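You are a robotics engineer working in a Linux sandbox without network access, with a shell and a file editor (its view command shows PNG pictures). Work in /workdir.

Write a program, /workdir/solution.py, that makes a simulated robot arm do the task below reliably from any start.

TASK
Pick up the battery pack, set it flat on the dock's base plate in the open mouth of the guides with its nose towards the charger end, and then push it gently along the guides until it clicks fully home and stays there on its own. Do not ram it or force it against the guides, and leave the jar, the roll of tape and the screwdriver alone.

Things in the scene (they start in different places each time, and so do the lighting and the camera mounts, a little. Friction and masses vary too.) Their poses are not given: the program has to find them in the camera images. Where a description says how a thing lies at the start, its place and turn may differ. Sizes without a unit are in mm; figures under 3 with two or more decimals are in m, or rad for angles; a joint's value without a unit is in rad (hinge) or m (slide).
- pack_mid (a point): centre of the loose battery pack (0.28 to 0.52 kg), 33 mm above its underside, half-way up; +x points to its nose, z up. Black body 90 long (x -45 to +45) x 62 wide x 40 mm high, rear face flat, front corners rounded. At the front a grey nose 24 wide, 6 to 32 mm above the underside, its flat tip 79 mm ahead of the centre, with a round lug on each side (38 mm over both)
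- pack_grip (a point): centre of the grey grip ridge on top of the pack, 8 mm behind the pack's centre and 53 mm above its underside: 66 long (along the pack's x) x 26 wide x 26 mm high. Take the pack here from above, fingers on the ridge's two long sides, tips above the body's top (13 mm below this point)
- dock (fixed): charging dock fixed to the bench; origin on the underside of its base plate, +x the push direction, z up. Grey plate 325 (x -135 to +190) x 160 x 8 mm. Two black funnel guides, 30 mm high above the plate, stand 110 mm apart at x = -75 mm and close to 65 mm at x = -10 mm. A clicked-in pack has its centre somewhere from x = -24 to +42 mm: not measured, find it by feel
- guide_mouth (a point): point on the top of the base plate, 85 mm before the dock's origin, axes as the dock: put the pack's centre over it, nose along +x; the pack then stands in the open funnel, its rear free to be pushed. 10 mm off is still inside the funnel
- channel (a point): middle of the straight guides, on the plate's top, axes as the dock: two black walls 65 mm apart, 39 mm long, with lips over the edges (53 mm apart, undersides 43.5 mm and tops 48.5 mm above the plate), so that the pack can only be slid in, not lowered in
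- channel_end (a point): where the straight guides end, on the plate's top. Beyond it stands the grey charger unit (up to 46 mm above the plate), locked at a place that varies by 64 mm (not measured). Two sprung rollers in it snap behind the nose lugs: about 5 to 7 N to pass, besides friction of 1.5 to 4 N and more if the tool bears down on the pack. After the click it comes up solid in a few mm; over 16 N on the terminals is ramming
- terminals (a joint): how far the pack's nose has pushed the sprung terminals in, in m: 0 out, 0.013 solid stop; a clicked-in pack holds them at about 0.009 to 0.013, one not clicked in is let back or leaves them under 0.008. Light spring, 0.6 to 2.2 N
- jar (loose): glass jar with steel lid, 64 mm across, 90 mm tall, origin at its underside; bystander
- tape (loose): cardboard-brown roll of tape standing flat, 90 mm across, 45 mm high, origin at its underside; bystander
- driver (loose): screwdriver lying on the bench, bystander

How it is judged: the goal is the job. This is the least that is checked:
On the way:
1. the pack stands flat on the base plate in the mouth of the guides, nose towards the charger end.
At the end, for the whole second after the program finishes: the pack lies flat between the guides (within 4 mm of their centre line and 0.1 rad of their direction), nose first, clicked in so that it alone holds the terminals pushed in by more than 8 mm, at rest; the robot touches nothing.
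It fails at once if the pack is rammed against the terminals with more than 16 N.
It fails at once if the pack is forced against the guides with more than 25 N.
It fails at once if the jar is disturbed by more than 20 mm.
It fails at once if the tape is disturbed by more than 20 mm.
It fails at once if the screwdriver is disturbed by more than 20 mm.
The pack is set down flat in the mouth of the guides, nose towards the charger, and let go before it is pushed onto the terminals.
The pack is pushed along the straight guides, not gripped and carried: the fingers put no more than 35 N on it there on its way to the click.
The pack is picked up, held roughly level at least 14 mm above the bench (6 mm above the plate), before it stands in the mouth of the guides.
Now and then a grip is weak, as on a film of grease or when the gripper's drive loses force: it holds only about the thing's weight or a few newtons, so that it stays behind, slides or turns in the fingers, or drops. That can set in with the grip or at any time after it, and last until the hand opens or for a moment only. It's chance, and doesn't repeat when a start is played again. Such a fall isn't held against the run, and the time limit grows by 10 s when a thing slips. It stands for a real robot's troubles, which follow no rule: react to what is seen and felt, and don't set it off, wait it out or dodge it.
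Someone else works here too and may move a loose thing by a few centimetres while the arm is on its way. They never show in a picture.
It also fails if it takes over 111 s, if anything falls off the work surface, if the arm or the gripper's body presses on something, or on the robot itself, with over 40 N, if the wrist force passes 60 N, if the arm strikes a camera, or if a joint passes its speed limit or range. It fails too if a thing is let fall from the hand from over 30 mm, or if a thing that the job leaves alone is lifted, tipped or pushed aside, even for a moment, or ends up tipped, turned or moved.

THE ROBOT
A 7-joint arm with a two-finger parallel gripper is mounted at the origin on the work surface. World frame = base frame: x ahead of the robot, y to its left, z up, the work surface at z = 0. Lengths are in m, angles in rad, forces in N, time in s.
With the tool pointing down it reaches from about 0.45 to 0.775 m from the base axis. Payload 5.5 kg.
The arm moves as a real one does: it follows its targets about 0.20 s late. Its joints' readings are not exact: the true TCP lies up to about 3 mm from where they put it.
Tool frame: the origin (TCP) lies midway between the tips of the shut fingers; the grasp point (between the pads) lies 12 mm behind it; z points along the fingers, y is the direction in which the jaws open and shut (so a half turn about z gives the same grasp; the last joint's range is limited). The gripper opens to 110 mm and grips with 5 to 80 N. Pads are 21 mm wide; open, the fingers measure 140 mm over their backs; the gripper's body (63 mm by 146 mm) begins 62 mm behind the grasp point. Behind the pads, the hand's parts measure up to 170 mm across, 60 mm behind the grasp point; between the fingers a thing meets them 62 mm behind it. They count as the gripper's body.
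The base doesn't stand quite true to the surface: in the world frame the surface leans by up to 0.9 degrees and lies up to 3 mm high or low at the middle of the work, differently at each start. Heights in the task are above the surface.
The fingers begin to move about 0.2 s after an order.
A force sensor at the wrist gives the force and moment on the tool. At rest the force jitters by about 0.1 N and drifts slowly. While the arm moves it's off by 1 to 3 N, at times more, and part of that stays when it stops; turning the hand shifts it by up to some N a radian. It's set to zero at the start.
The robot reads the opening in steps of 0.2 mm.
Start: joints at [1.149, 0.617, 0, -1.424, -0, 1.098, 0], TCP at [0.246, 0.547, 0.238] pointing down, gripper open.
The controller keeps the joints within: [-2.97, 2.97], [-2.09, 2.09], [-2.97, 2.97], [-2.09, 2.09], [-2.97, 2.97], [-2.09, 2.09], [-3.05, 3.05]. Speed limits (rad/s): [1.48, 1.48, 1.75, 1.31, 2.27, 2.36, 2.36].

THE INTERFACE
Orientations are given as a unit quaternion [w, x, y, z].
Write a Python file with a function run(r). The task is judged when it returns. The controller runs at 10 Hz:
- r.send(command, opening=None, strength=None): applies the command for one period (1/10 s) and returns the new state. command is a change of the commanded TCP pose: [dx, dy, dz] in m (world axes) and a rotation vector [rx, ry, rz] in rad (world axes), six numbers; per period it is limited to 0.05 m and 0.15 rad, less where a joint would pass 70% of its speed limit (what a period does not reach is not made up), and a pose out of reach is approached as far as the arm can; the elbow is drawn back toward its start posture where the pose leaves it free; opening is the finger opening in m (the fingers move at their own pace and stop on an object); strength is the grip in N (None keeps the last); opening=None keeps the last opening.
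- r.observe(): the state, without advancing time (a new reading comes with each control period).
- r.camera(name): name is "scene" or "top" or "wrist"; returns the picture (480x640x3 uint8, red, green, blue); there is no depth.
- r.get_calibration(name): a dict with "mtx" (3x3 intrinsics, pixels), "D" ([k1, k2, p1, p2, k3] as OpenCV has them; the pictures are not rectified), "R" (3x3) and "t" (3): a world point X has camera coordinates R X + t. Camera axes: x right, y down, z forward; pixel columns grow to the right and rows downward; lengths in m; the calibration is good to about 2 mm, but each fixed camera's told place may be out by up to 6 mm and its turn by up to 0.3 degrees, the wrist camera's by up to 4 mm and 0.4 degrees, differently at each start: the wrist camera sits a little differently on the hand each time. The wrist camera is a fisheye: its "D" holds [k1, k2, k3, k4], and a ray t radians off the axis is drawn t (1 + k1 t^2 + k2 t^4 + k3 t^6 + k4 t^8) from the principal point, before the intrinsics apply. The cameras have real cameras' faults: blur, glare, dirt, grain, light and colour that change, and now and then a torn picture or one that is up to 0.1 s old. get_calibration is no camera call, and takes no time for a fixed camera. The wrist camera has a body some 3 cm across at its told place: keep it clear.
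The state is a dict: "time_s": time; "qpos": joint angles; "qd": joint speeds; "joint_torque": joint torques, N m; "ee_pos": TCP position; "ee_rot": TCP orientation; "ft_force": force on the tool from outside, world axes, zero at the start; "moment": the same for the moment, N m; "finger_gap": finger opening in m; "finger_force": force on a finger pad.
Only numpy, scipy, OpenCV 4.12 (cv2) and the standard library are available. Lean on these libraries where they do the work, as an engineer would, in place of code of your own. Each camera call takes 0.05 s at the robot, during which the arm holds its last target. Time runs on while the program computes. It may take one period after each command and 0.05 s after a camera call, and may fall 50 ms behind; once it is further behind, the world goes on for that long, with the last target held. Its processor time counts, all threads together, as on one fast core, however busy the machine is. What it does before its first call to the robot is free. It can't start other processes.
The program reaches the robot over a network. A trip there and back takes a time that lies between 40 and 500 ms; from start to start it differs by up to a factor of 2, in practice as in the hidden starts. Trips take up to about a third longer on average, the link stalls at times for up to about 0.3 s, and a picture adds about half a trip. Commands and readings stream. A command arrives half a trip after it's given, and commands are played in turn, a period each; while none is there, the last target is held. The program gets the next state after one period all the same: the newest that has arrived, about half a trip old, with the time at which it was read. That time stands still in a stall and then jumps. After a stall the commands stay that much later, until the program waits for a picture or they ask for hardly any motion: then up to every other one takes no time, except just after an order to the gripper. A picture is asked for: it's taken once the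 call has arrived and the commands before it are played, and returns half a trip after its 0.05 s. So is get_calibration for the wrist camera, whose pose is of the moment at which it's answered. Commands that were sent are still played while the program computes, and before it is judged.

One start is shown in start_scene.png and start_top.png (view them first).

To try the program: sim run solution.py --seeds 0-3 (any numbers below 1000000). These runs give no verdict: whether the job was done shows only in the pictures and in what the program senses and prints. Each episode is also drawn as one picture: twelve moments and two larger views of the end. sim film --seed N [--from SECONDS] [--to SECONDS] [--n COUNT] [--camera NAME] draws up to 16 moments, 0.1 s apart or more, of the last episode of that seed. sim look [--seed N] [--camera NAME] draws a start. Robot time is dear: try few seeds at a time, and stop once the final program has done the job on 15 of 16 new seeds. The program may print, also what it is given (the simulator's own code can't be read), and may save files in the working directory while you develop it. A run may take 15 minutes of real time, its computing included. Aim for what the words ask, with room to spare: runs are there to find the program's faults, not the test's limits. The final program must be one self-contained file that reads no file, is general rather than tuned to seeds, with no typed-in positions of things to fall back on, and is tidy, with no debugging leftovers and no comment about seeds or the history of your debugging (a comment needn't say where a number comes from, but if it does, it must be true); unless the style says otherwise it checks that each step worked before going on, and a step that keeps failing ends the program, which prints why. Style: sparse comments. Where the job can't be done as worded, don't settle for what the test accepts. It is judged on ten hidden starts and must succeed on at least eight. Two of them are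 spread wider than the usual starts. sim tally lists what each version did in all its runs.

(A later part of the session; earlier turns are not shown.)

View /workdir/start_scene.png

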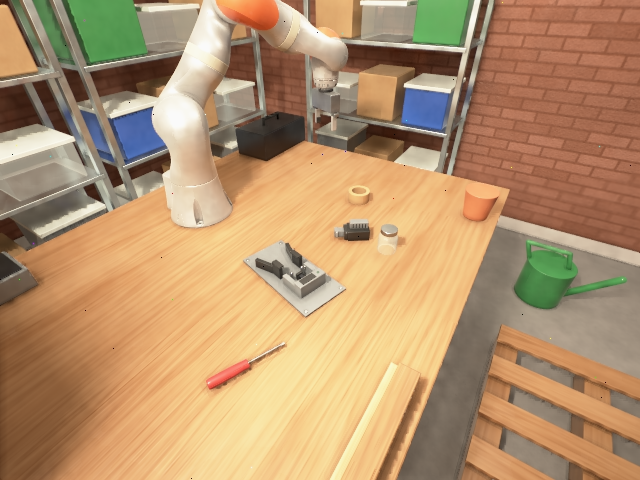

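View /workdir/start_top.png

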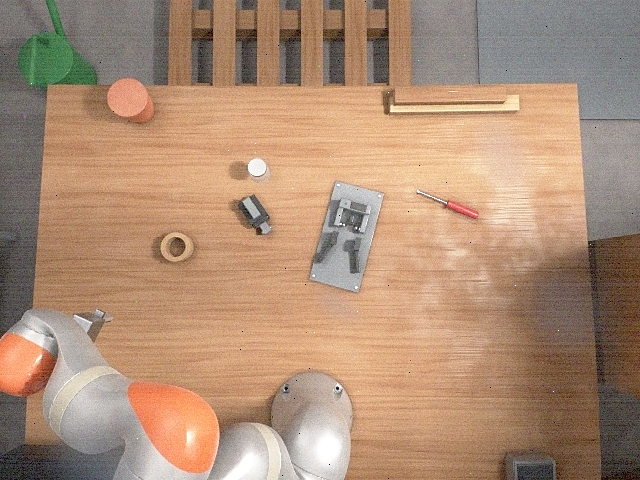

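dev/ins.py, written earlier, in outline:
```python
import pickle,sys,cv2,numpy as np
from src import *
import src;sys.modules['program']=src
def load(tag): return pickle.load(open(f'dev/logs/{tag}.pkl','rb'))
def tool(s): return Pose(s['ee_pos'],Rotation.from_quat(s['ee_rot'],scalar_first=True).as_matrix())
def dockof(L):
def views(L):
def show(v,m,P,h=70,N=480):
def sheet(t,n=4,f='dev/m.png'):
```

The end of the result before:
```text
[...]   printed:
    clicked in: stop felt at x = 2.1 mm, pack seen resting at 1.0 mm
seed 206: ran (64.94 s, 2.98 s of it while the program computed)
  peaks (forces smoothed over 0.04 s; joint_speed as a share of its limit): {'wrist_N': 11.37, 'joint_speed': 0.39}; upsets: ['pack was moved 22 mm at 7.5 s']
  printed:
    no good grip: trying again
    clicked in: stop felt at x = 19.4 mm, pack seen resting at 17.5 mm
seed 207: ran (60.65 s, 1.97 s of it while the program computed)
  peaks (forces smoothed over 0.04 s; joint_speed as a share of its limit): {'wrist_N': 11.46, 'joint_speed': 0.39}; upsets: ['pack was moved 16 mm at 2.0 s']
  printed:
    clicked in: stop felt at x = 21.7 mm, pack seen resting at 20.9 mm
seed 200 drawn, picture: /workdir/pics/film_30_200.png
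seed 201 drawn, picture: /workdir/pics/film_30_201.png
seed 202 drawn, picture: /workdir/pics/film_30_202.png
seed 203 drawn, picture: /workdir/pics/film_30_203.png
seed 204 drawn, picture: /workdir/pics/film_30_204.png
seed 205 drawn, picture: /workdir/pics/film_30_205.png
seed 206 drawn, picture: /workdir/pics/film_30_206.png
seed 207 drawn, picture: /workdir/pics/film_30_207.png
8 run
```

```bash
cd /workdir; sim film --seed 202 --from 12 --to 20 --n 16 --camera wrist; sim film --seed 206 --from 12 --to 20 --n 16 --camera wrist; python3 -c "
import cv2,numpy as np,glob
t=[cv2.resize(cv2.imread(f'pics/film_30_{s}.png')[790:960,210:380],(480,480),interpolation=cv2.INTER_CUBIC) for s in range(200,208)]
cv2.imwrite('dev/m.png',np.vstack([np.hstack(t[:4]),np.hstack(t[4:])]))
cv2.imwrite('dev/g.png',np.vstack([cv2.imread(glob.glob(f'pics/part_*_{s}.png')[0]) for s in (202,206)]))"
```

View /workdir/dev/m.png

View /workdir/dev/g.png

```text
picture: /workdir/pics/part_1_202.png
picture: /workdir/pics/part_2_206.png
```

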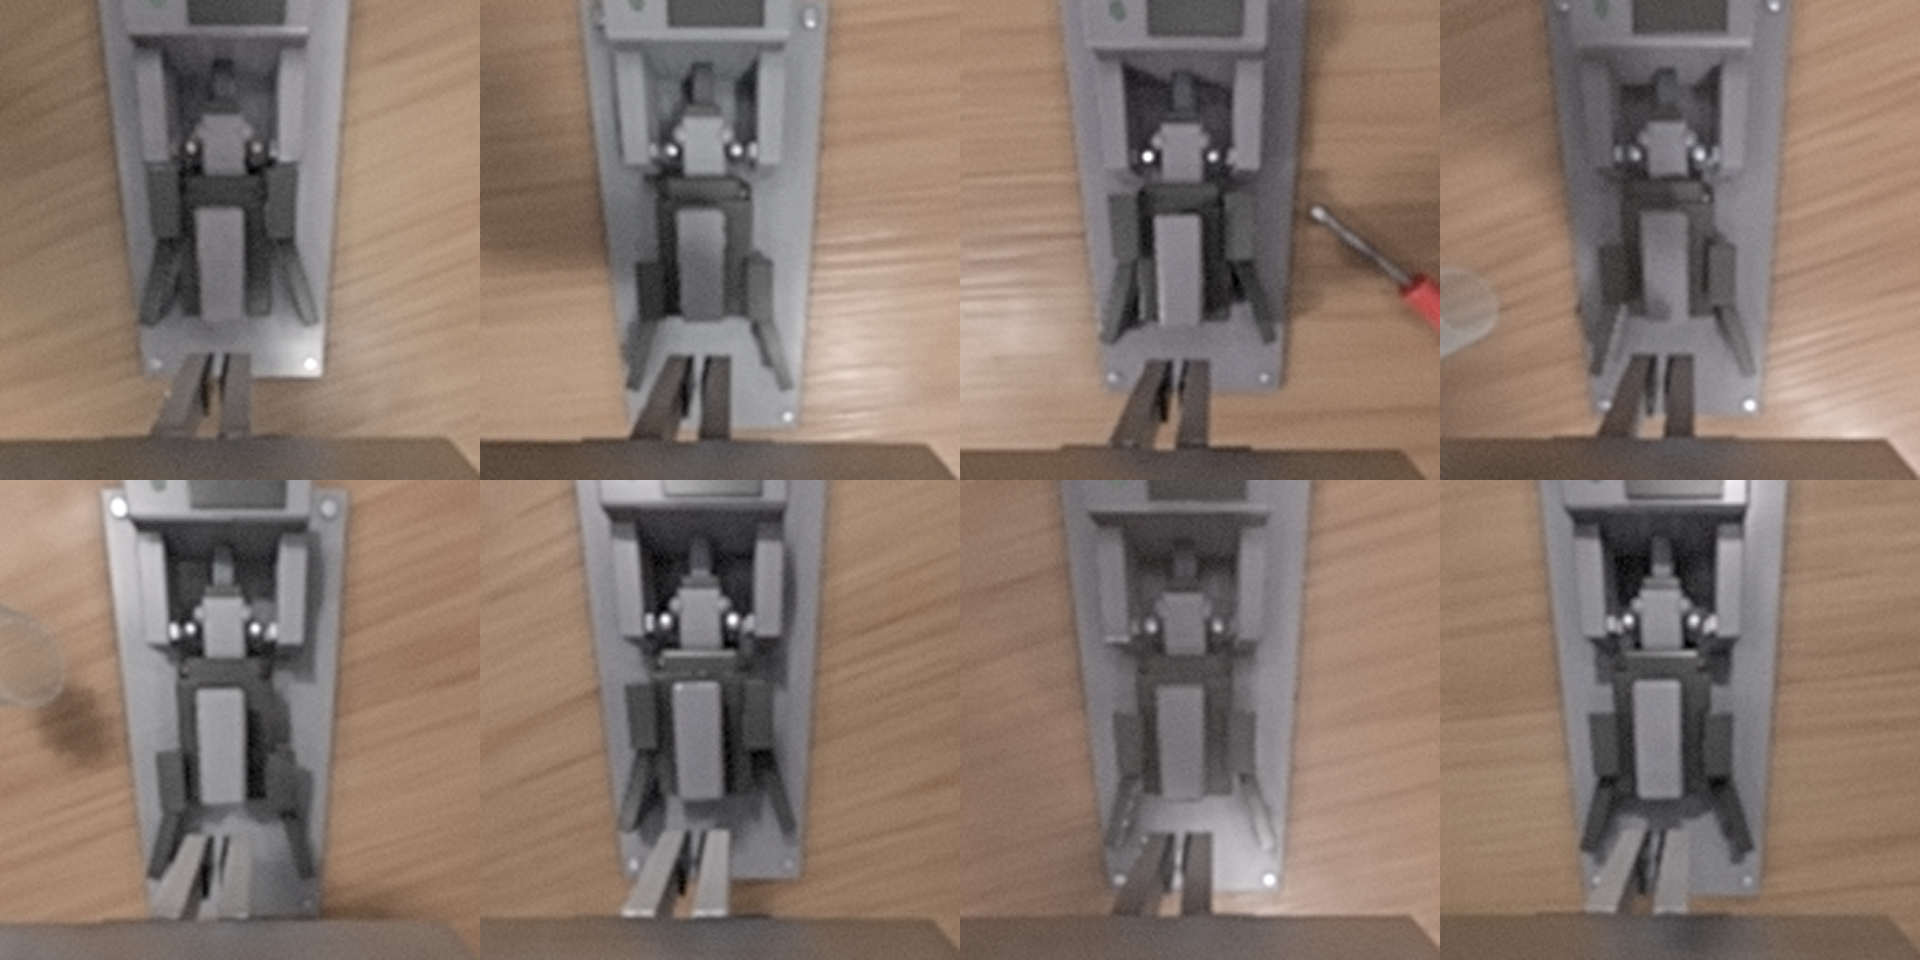

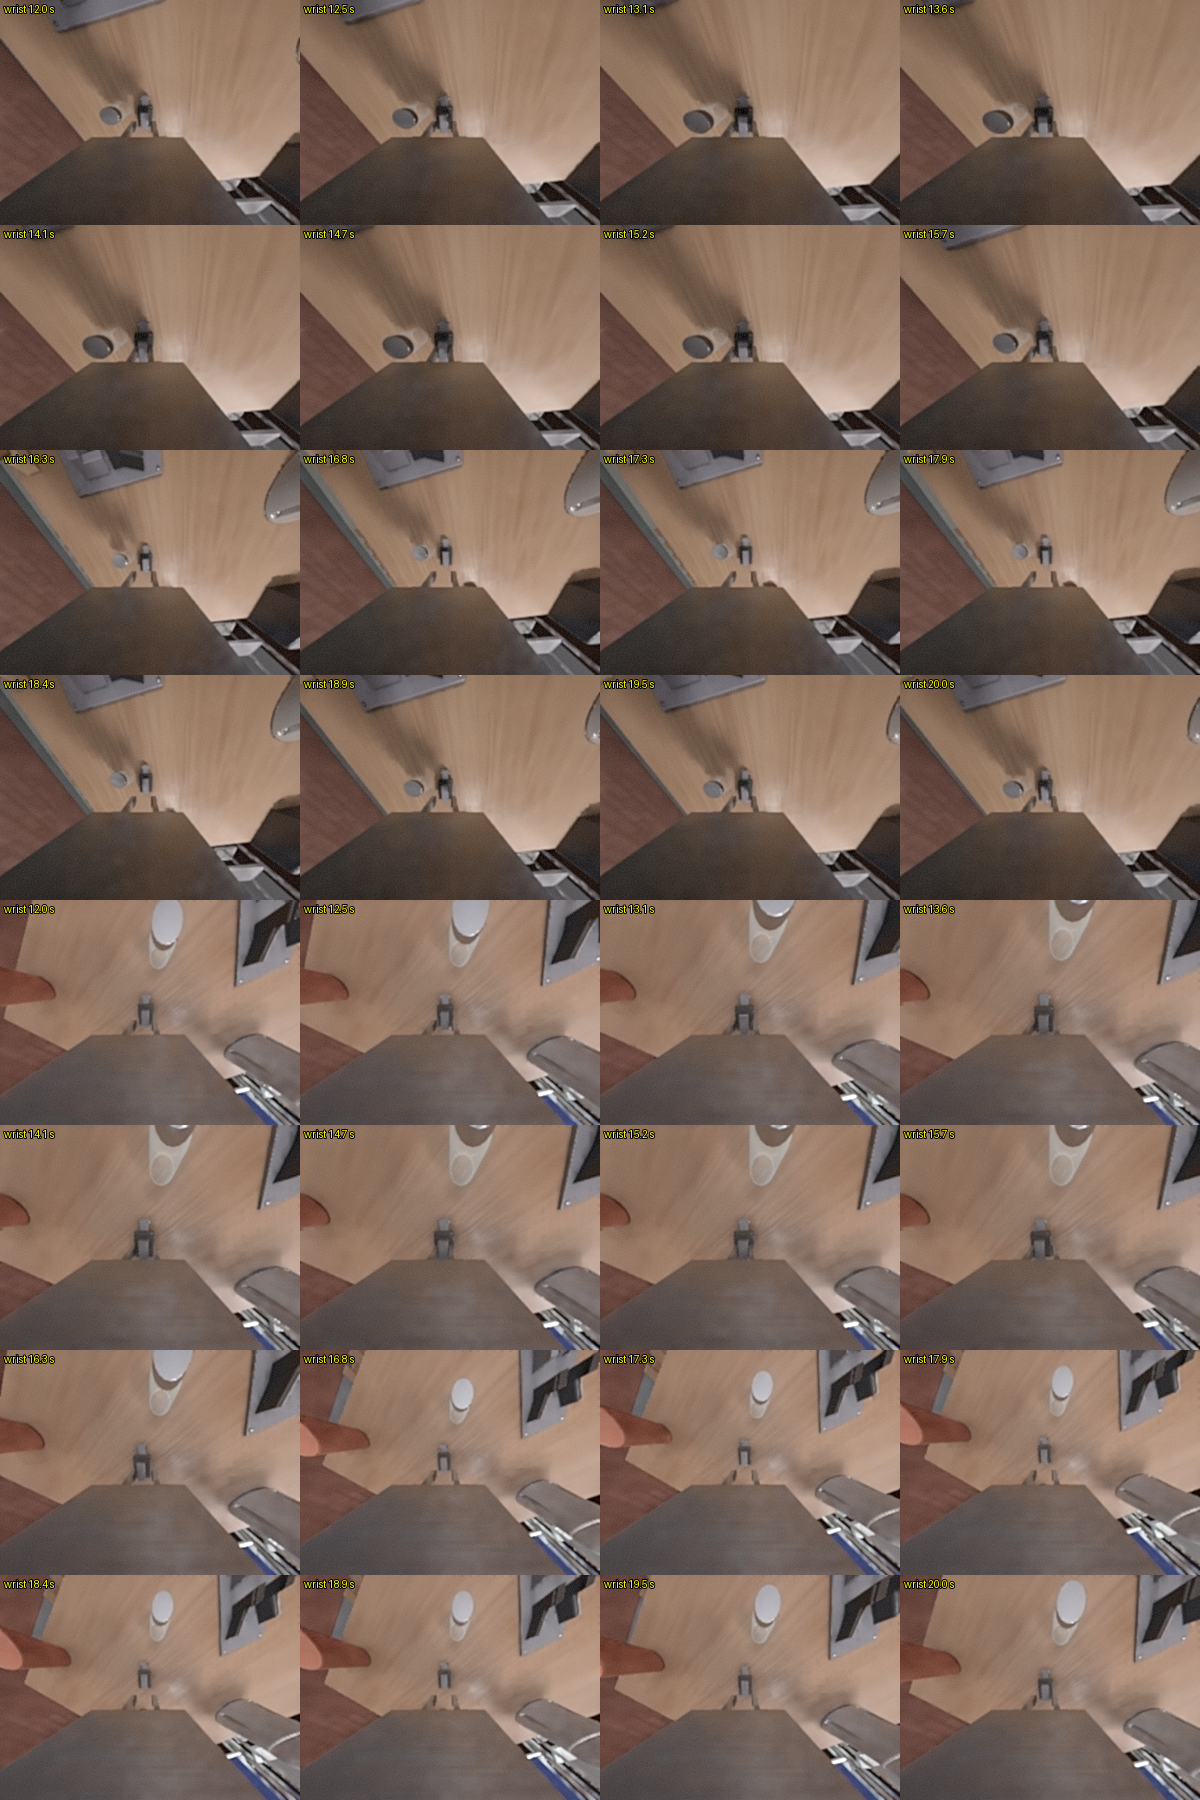

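```bash
cd /workdir; sim run solution.py --seeds 208-215 | grep -v drawn; python3 -c "
import cv2,numpy as np,glob
F=[cv2.imread(glob.glob(f'pics/film_*_{s}.png')[0]) for s in range(208,216)]
t=[cv2.resize(f[790:960,210:380],(480,480),interpolation=cv2.INTER_CUBIC) for f in F]
cv2.imwrite('dev/m.png',np.vstack([np.hstack(t[:4]),np.hstack(t[4:])]))
F=[cv2.imread(glob.glob(f'pics/film_*_{s}.png')[0]) for s in range(200,216)]
t=[cv2.resize(np.hstack([f[50:200,60:260],f[500:650,960:1160]]),None,fx=1.2,fy=1.2) for f in F]
cv2.imwrite('dev/g.png',np.vstack([np.hstack(t[i:i+4]) for i in range(0,16,4)]))"; sim tally; grep -n -i -E 'dbg|seed|open\(' solution.py
```

View /workdir/dev/m.png

View /workdir/dev/g.png

```text
seed 208: ran (73.65 s, 2.4 s of it while the program computed)
  peaks (forces smoothed over 0.04 s; joint_speed as a share of its limit): {'wrist_N': 11.15, 'joint_speed': 0.51}
  printed:
    the pack is not in line: gripping it again
    clicked in: stop felt at x = -5.1 mm, pack seen resting at -7.1 mm
seed 209: ran (47.85 s, 2.08 s of it while the program computed)
  peaks (forces smoothed over 0.04 s; joint_speed as a share of its limit): {'wrist_N': 12.11, 'joint_speed': 0.37}
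  printed:
    clicked in: stop felt at x = -15.8 mm, pack seen resting at -16.9 mm
seed 210: ran (69.31 s, 2.79 s of it while the program computed)
  peaks (forces smoothed over 0.04 s; joint_speed as a share of its limit): {'wrist_N': 14.22, 'joint_speed': 0.49}; upsets: ['pack was moved 23 mm at 2.4 s']
  printed:
    clicked in: stop felt at x = 30.3 mm, pack seen resting at 28.8 mm
seed 211: ran (49.63 s, 1.97 s of it while the program computed)
  peaks (forces smoothed over 0.04 s; joint_speed as a share of its limit): {'wrist_N': 9.04, 'joint_speed': 0.41}; upsets: ['pack was moved 22 mm at 2.7 s']
  printed:
    clicked in: stop felt at x = -14.7 mm, pack seen resting at -16.8 mm
seed 212: ran (51.12 s, 3.32 s of it while the program computed)
  peaks (forces smoothed over 0.04 s; joint_speed as a share of its limit): {'wrist_N': 19.38, 'joint_speed': 0.41}
  printed:
    clicked in: stop felt at x = -5.3 mm, pack seen resting at -7.0 mm
seed 213: ran (65.87 s, 2.27 s of it while the program computed)
  peaks (forces smoothed over 0.04 s; joint_speed as a share of its limit): {'wrist_N': 11.14, 'joint_speed': 0.37}
  printed:
    the pack is not home: pushing again
    clicked in: stop felt at x = -6.0 mm, pack seen resting at -7.1 mm
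seed 214: ran (57.63 s, 2.09 s of it while the program computed)
  peaks (forces smoothed over 0.04 s; joint_speed as a share of its limit): {'wrist_N': 7.21, 'joint_speed': 0.5}; upsets: ['pack was moved 24 mm at 2.3 s']
  printed:
    clicked in: stop felt at x = 8.1 mm, pack seen resting at 5.7 mm
seed 215: ran (54.55 s, 2.4 s of it while the program computed)
  peaks (forces smoothed over 0.04 s; joint_speed as a share of its limit): {'wrist_N': 8.15, 'joint_speed': 0.41}; upsets: ['pack was moved 25 mm at 2.5 s']
  printed:
    clicked in: stop felt at x = 35.4 mm, pack seen resting at 34.0 mm
8 run
version 1, dev/survey.py: 1 runs, on seeds 1; peak wrist force 2 N, highest fall 0 mm, largest shift of a thing to be left alone 0 mm
version 2, dev/p0.py: 1 runs, on seeds 1; peak wrist force 31 N, highest fall 0 mm, largest shift of a thing to be left alone 0 mm
version 3, dev/logged.py: 2 runs, on seeds 2-3; peak wrist force 13 N, highest fall 0 mm, largest shift of a thing to be left alone 0 mm
version 4, dev/logged.py: 6 runs, on seeds 4-9; peak wrist force 14 N, highest fall 0 mm, largest shift of a thing to be left alone 0 mm
version 5, dev/inj.py: 1 runs, on seeds 7; peak wrist force 10 N, highest fall 70 mm, largest shift of a thing to be left alone 0 mm
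version 6, dev/inj.py: 1 runs, on seeds 10; peak wrist force 9 N, highest fall 88 mm, largest shift of a thing to be left alone 0 mm
version 7, dev/inj.py: 1 runs, on seeds 11; peak wrist force 13 N, highest fall 58 mm, largest shift of a thing to be left alone 0 mm
version 8, dev/inj.py: 1 runs, on seeds 12; peak wrist force 5 N, highest fall 55 mm, largest shift of a thing to be left alone 0 mm
version 9, dev/inj.py: 1 runs, on seeds 13; peak wrist force 7 N, highest fall 70 mm, largest shift of a thing to be left alone 0 mm
version 10, dev/inj.py: 1 runs, on seeds 12; peak wrist force 12 N, highest fall 62 mm, largest shift of a thing to be left alone 0 mm
version 11, solution.py: 6 runs, on seeds 100-105; peak wrist force 12 N, highest fall 0 mm, largest shift of a thing to be left alone 0 mm
version 12, solution.py as it stands: 16 runs, on seeds 200-215; peak wrist force 19 N, highest fall 0 mm, largest shift of a thing to be left alone 0 mm
```

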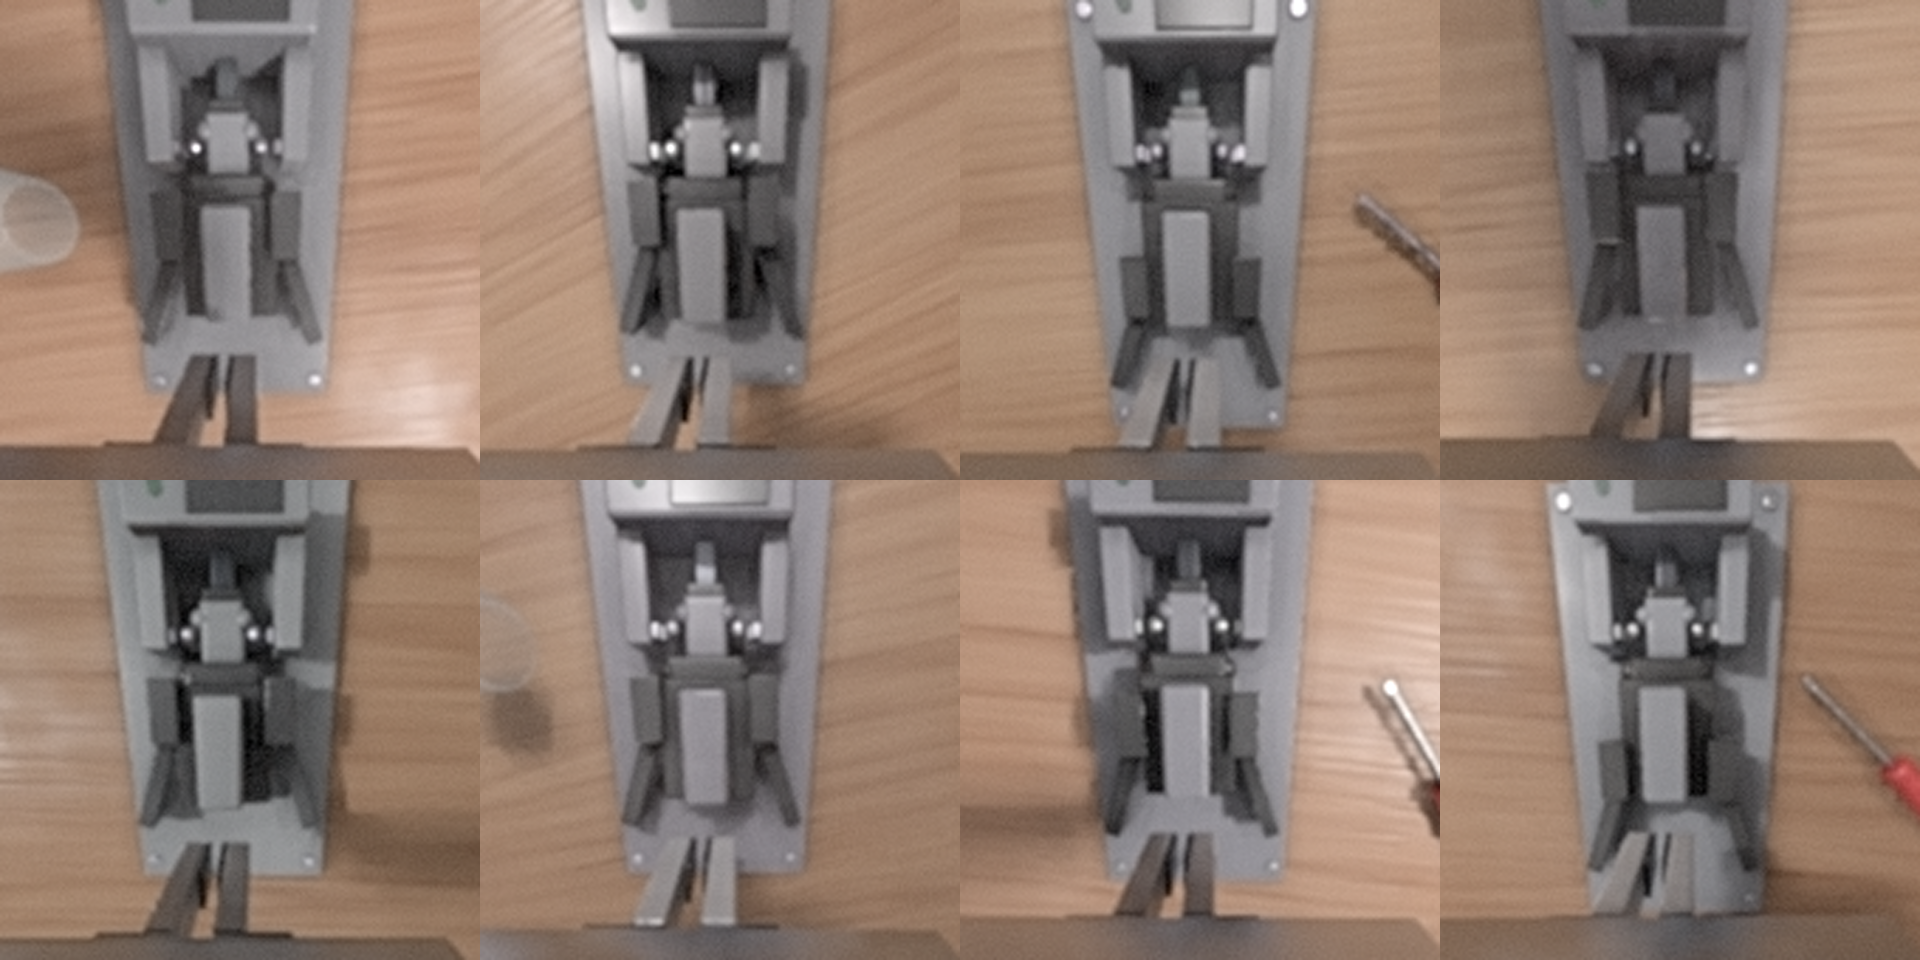

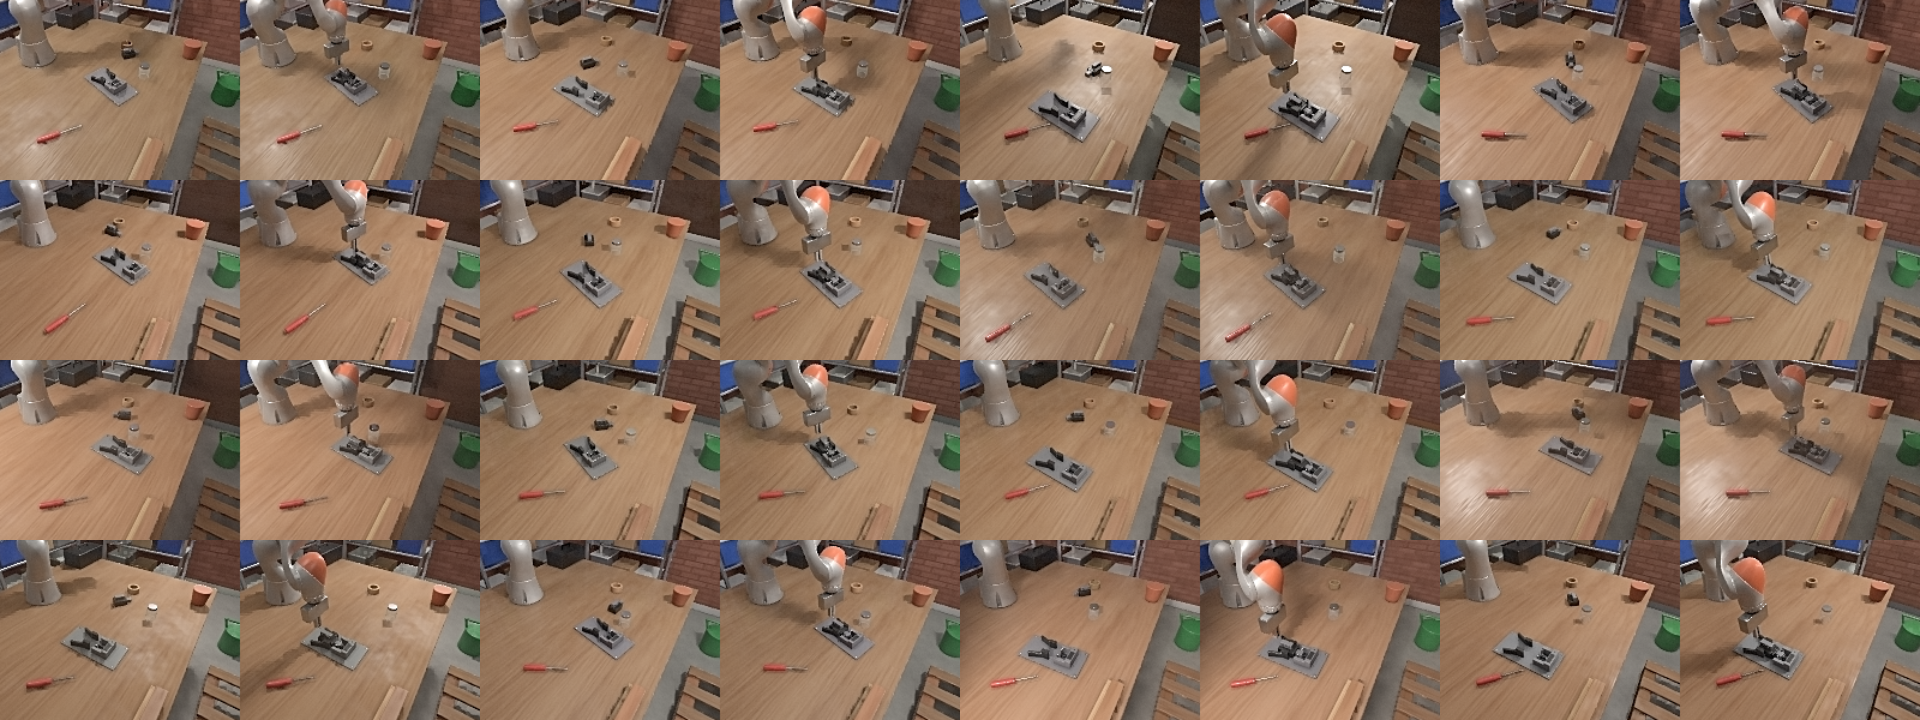

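```bash
cd /workdir; sim run dev/logged.py --seeds 212-213 | tee dev/o.txt; cat > dev/t13.py <<'E'
from ins import *
import re
g=[];t=[]
for tag in re.findall(r'log (\d+)',open('dev/o.txt').read()):
    L=load(tag);g+=plot(L);S=[s[2] for s in L['steps']];F=np.array([s['ft_force'] for s in S]);n=np.linalg.norm(F,axis=1)
    for i in np.argsort(-n)[:4]:print(tag,S[i]['time_s'],F[i],S[i]['finger_gap'],S[i]['finger_force'])
    V=views(L);V[1].screens=V[1].screens[:5];g.append(cv2.resize(show(V[1],DOCK,dockof(L),110,300),(300,300)));g[-1]=np.pad(g[-1],((0,0),(0,660),(0,0)))
sheet(g,2,'dev/g.png')
E
python3 dev/t13.py
```

View /workdir/dev/g.png

```text
seed 212: ran (49.89 s, 2.01 s of it while the program computed)
  peaks (forces smoothed over 0.04 s; joint_speed as a share of its limit): {'wrist_N': 8.86, 'joint_speed': 0.41}
  printed:
    4.8 hand [ 0.0057  0.0017 -0.0026] 0.8755950357709131
    5.2 dock [ 0.556  -0.1867  0.0021] [ 0.0001 -0.0103  0.0269] 0.8217102629471577 0.57240415 [ 0.559 -0.189  0.   ]
    5.2 label 0.95698637
    8.3 pack [ 0.4934  0.2294 -0.0075] 0.909 0.006 1.4519287730988335 0.702402 [0.5  0.23 0.  ]
    10.2 pack [ 0.4956  0.2312 -0.0014] 0.902 0.013 1.4051423513117416 0.6747688 [ 0.4934  0.2294 -0.0075]
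    13.2 grip 0.025911999999999998 39.904292821884155 [ 0.4184  0.8104  0.0171 -1.6981 -0.021   0.6331 -0.4545]
    14.7 weight 4.47025963569706 39.86988186836243
    21.2 held [0.0014 0.0004 0.0024] 0.02045222224294105 0.6644986392449886
    22.3 lower [ 0.    -0.     0.003]
    25.3 down [-0.0001  0.     -0.0038] [-0.3695  0.7386 -0.0205 -1.8191  0.0249  0.5844 -0.4324]
    28.3 pack [ 0.4739 -0.188   0.0073] 0.03 0.025 1.3711173538752228 0.8273537 [ 0.4729 -0.189   0.0092]
    31.2 push -0.08198389842373555 -0.005999999999999964 [-0.4649  0.7231  0.0175 -2.0043  0.0317  0.37   -0.5083] [ 0.0269 -0.05    0.    ]
    38.2 rollers -0.025262352034369516 1.5628832435038271
    46.0 end -0.0053302267724625665 6.904910539520661 0.0006434117471561139 0.0005156101056527481 True
    48.5 pack [ 0.5485 -0.1868  0.0107] 0.022 0.016 1.4293863957535362 0.87042093 [ 0.5505 -0.1869  0.01  ]
    48.5 clicked in: stop felt at x = -5.3 mm, pack seen resting at -7.4 mm
    log 00079
seed 213: ran (51.32 s, 2.18 s of it while the program computed)
  peaks (forces smoothed over 0.04 s; joint_speed as a share of its limit): {'wrist_N': 11.05, 'joint_speed': 0.37}
  printed:
    4.4 hand [ 0.0021 -0.0006 -0.0024] 0.8987170342729172
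    4.9 dock [ 0.6484 -0.0368 -0.    ] [ 0.0005  0.0007 -0.2134] 0.7724238832805371 0.60869443 [ 0.643 -0.035  0.   ]
    4.9 label 0.42091075
    8.1 pack [ 0.6114  0.2215 -0.0025] 1.49 0.006 1.584998687373129 0.7281969 [0.605 0.225 0.   ]
    10.0 pack [ 0.6111  0.2206 -0.002 ] 1.48 0.002 1.6068567596003211 0.69121015 [ 0.6114  0.2215 -0.0025]
    13.2 grip 0.025911999999999998 39.8356032371521 [ 0.3234  0.9775  0.0243 -1.3198 -0.027   0.8446 -1.1252]
    14.7 weight 4.674675508943782 39.816572070121765
    20.2 held [ 0.0014 -0.0002  0.002 ] 0.03410353079118773 0.7302967433402214
    21.3 lower [0.    0.    0.003]
    24.0 down [-0.0001  0.     -0.0029] [-0.0074  0.8229 -0.0347 -1.6313  0.04    0.6884  0.1514]
    26.8 pack [ 0.5687 -0.019   0.0048] -0.212 0.009 1.5956204766351663 0.80153674 [ 0.5673 -0.0193  0.008 ]
    29.9 push -0.08171765767618426 None [ 0.0059  0.784  -0.015  -1.848   0.0005  0.4607  0.2085] [-0.2134 -0.05    0.    ]
    39.5 rollers -0.025845778561186812 1.917277781632078
    47.3 end -0.006133975947688643 6.982103072457815 0.0006515960625568164 0.0008879746170786994 True
    50.0 pack [ 0.6409 -0.0351  0.0044] -0.207 0.014 1.6218851060854789 0.82531863 [ 0.6424 -0.0355  0.008 ]
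    50.0 clicked in: stop felt at x = -6.1 mm, pack seen resting at -7.7 mm
    log 60737
seed 212 drawn, picture: /workdir/pics/film_40_212.png
seed 213 drawn, picture: /workdir/pics/film_40_213.png
2 run
00079 38.2 [-6.8213 -1.8914  5.4969] 0.006004 3.4961624181323714
00079 38.2833 [-6.7543 -1.7375  5.4008] 0.006004 3.455796275557077
00079 38.1 [-6.3403 -1.9773  4.813 ] 0.006004 3.242722168652108
00079 38.4 [-6.5046 -1.3705  4.706 ] 0.006004 3.3123072976377443
60737 39.525 [-6.5494  2.9495  7.5603] 0.006004 4.162134687794605
60737 39.6333 [-6.2542  2.8058  7.4322] 0.006004 4.087750794715248
60737 39.7333 [-5.9136  2.4423  7.1334] 0.006004 3.9790188132610638
60737 39.8333 [-5.7296  2.5981  6.7908] 0.006004 3.811736622301396
```

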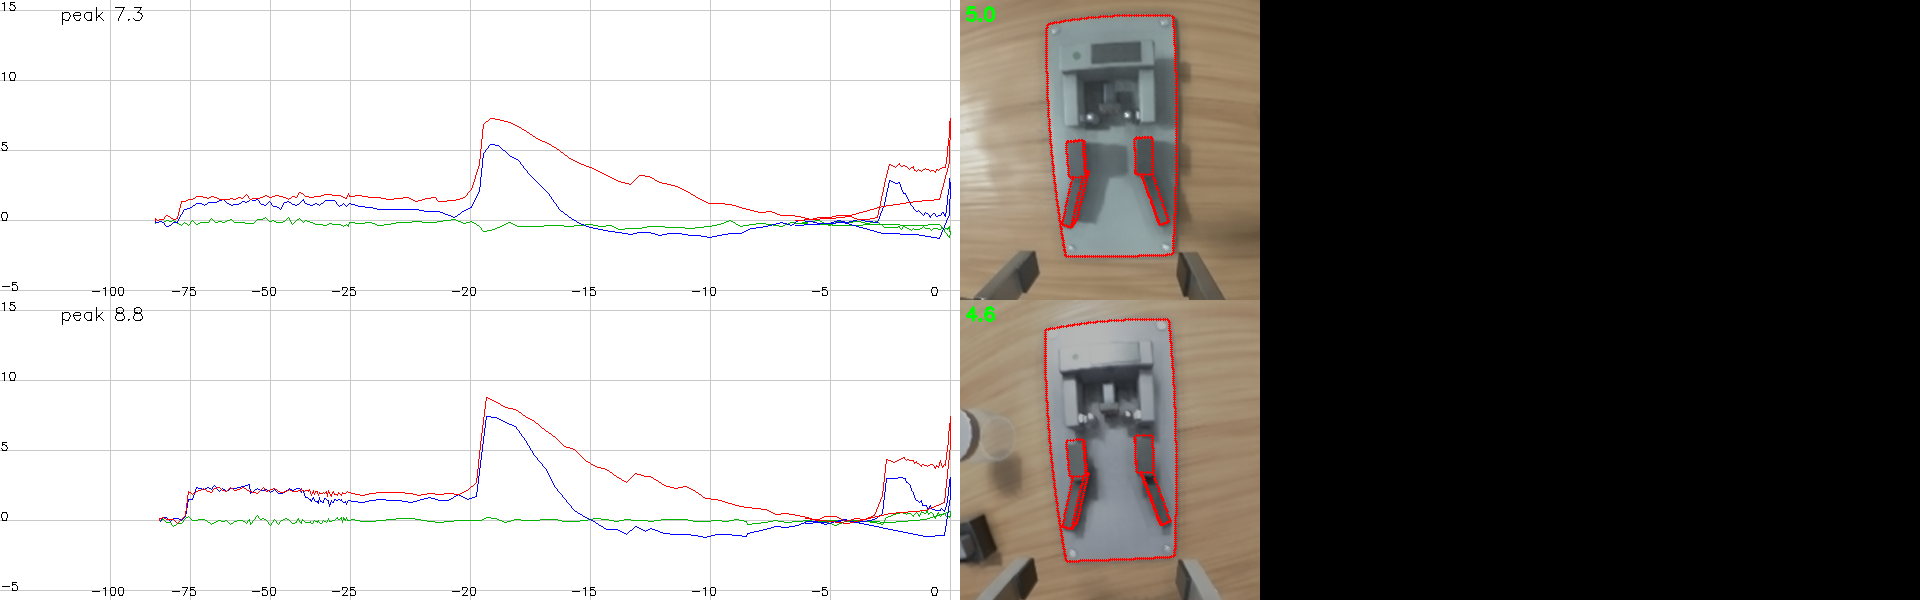

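```bash
cd /workdir; ls pics/film_*_21[23].png; python3 -c "
import cv2,numpy as np,glob
o=[]
for s in (212,213):
    f=cv2.imread(sorted(glob.glob(f'pics/film_*_{s}.png'))[0])
    t=[]
    for k in range(3,12):
        c=f[k//4*225:k//4*225+225,k%4*300:k%4*300+300]
        z=cv2.resize(c[60:160,105:215],(385,350),interpolation=cv2.INTER_CUBIC);z[:28,:160]=cv2.resize(c[:14,:80],(160,28));t.append(z)
    t.append(t[0]*0);o+=[np.hstack(t[:5]),np.hstack(t[5:])]
cv2.imwrite('dev/m.png',np.vstack(o))"
```

View /workdir/dev/m.png

```text
pics/film_38_212.png
pics/film_38_213.png
pics/film_40_212.png
pics/film_40_213.png
```

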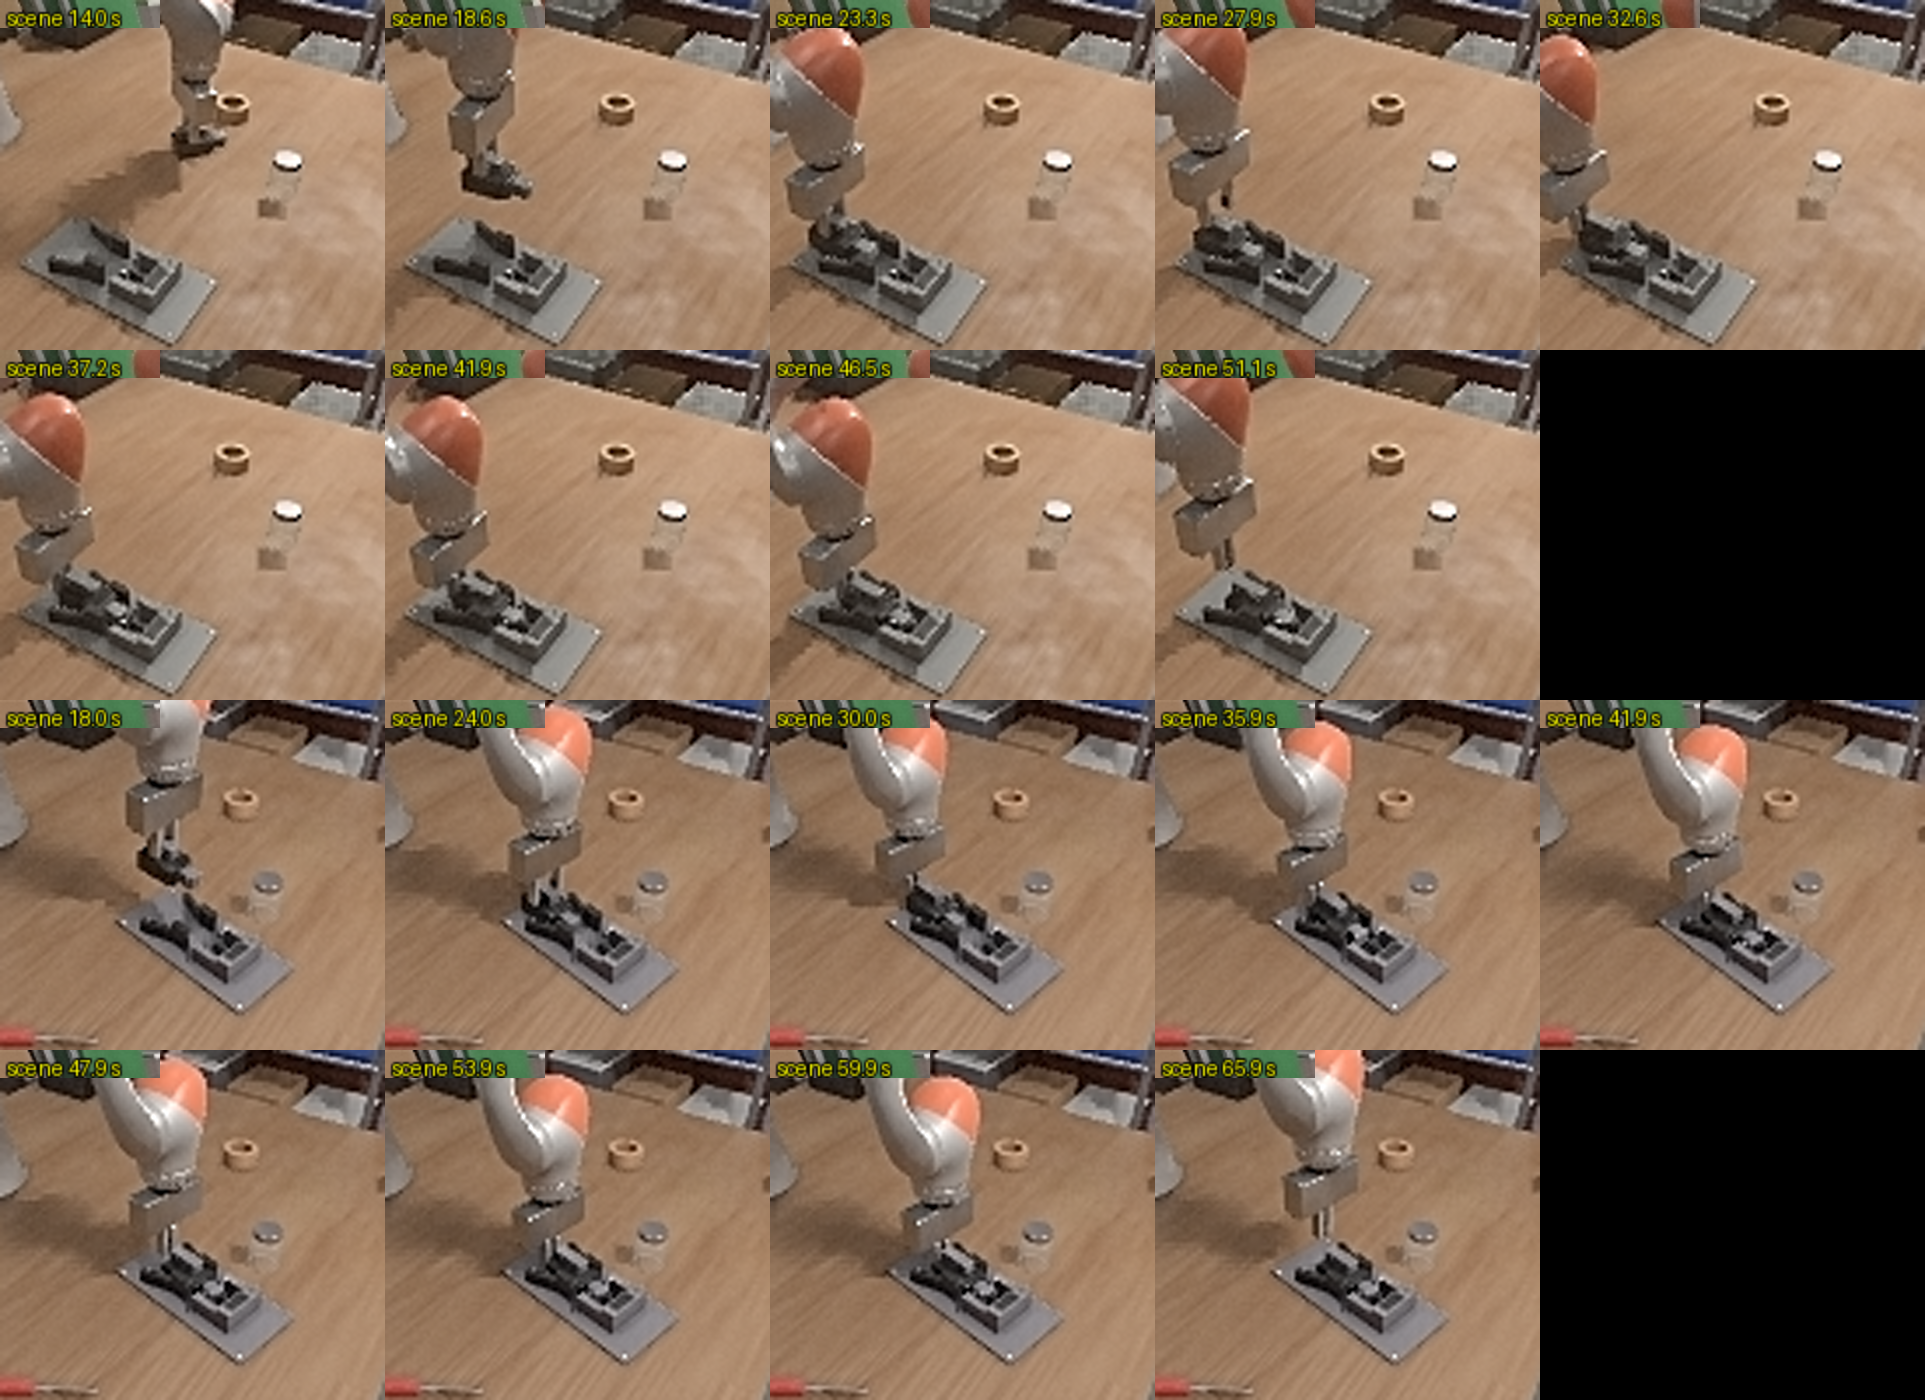

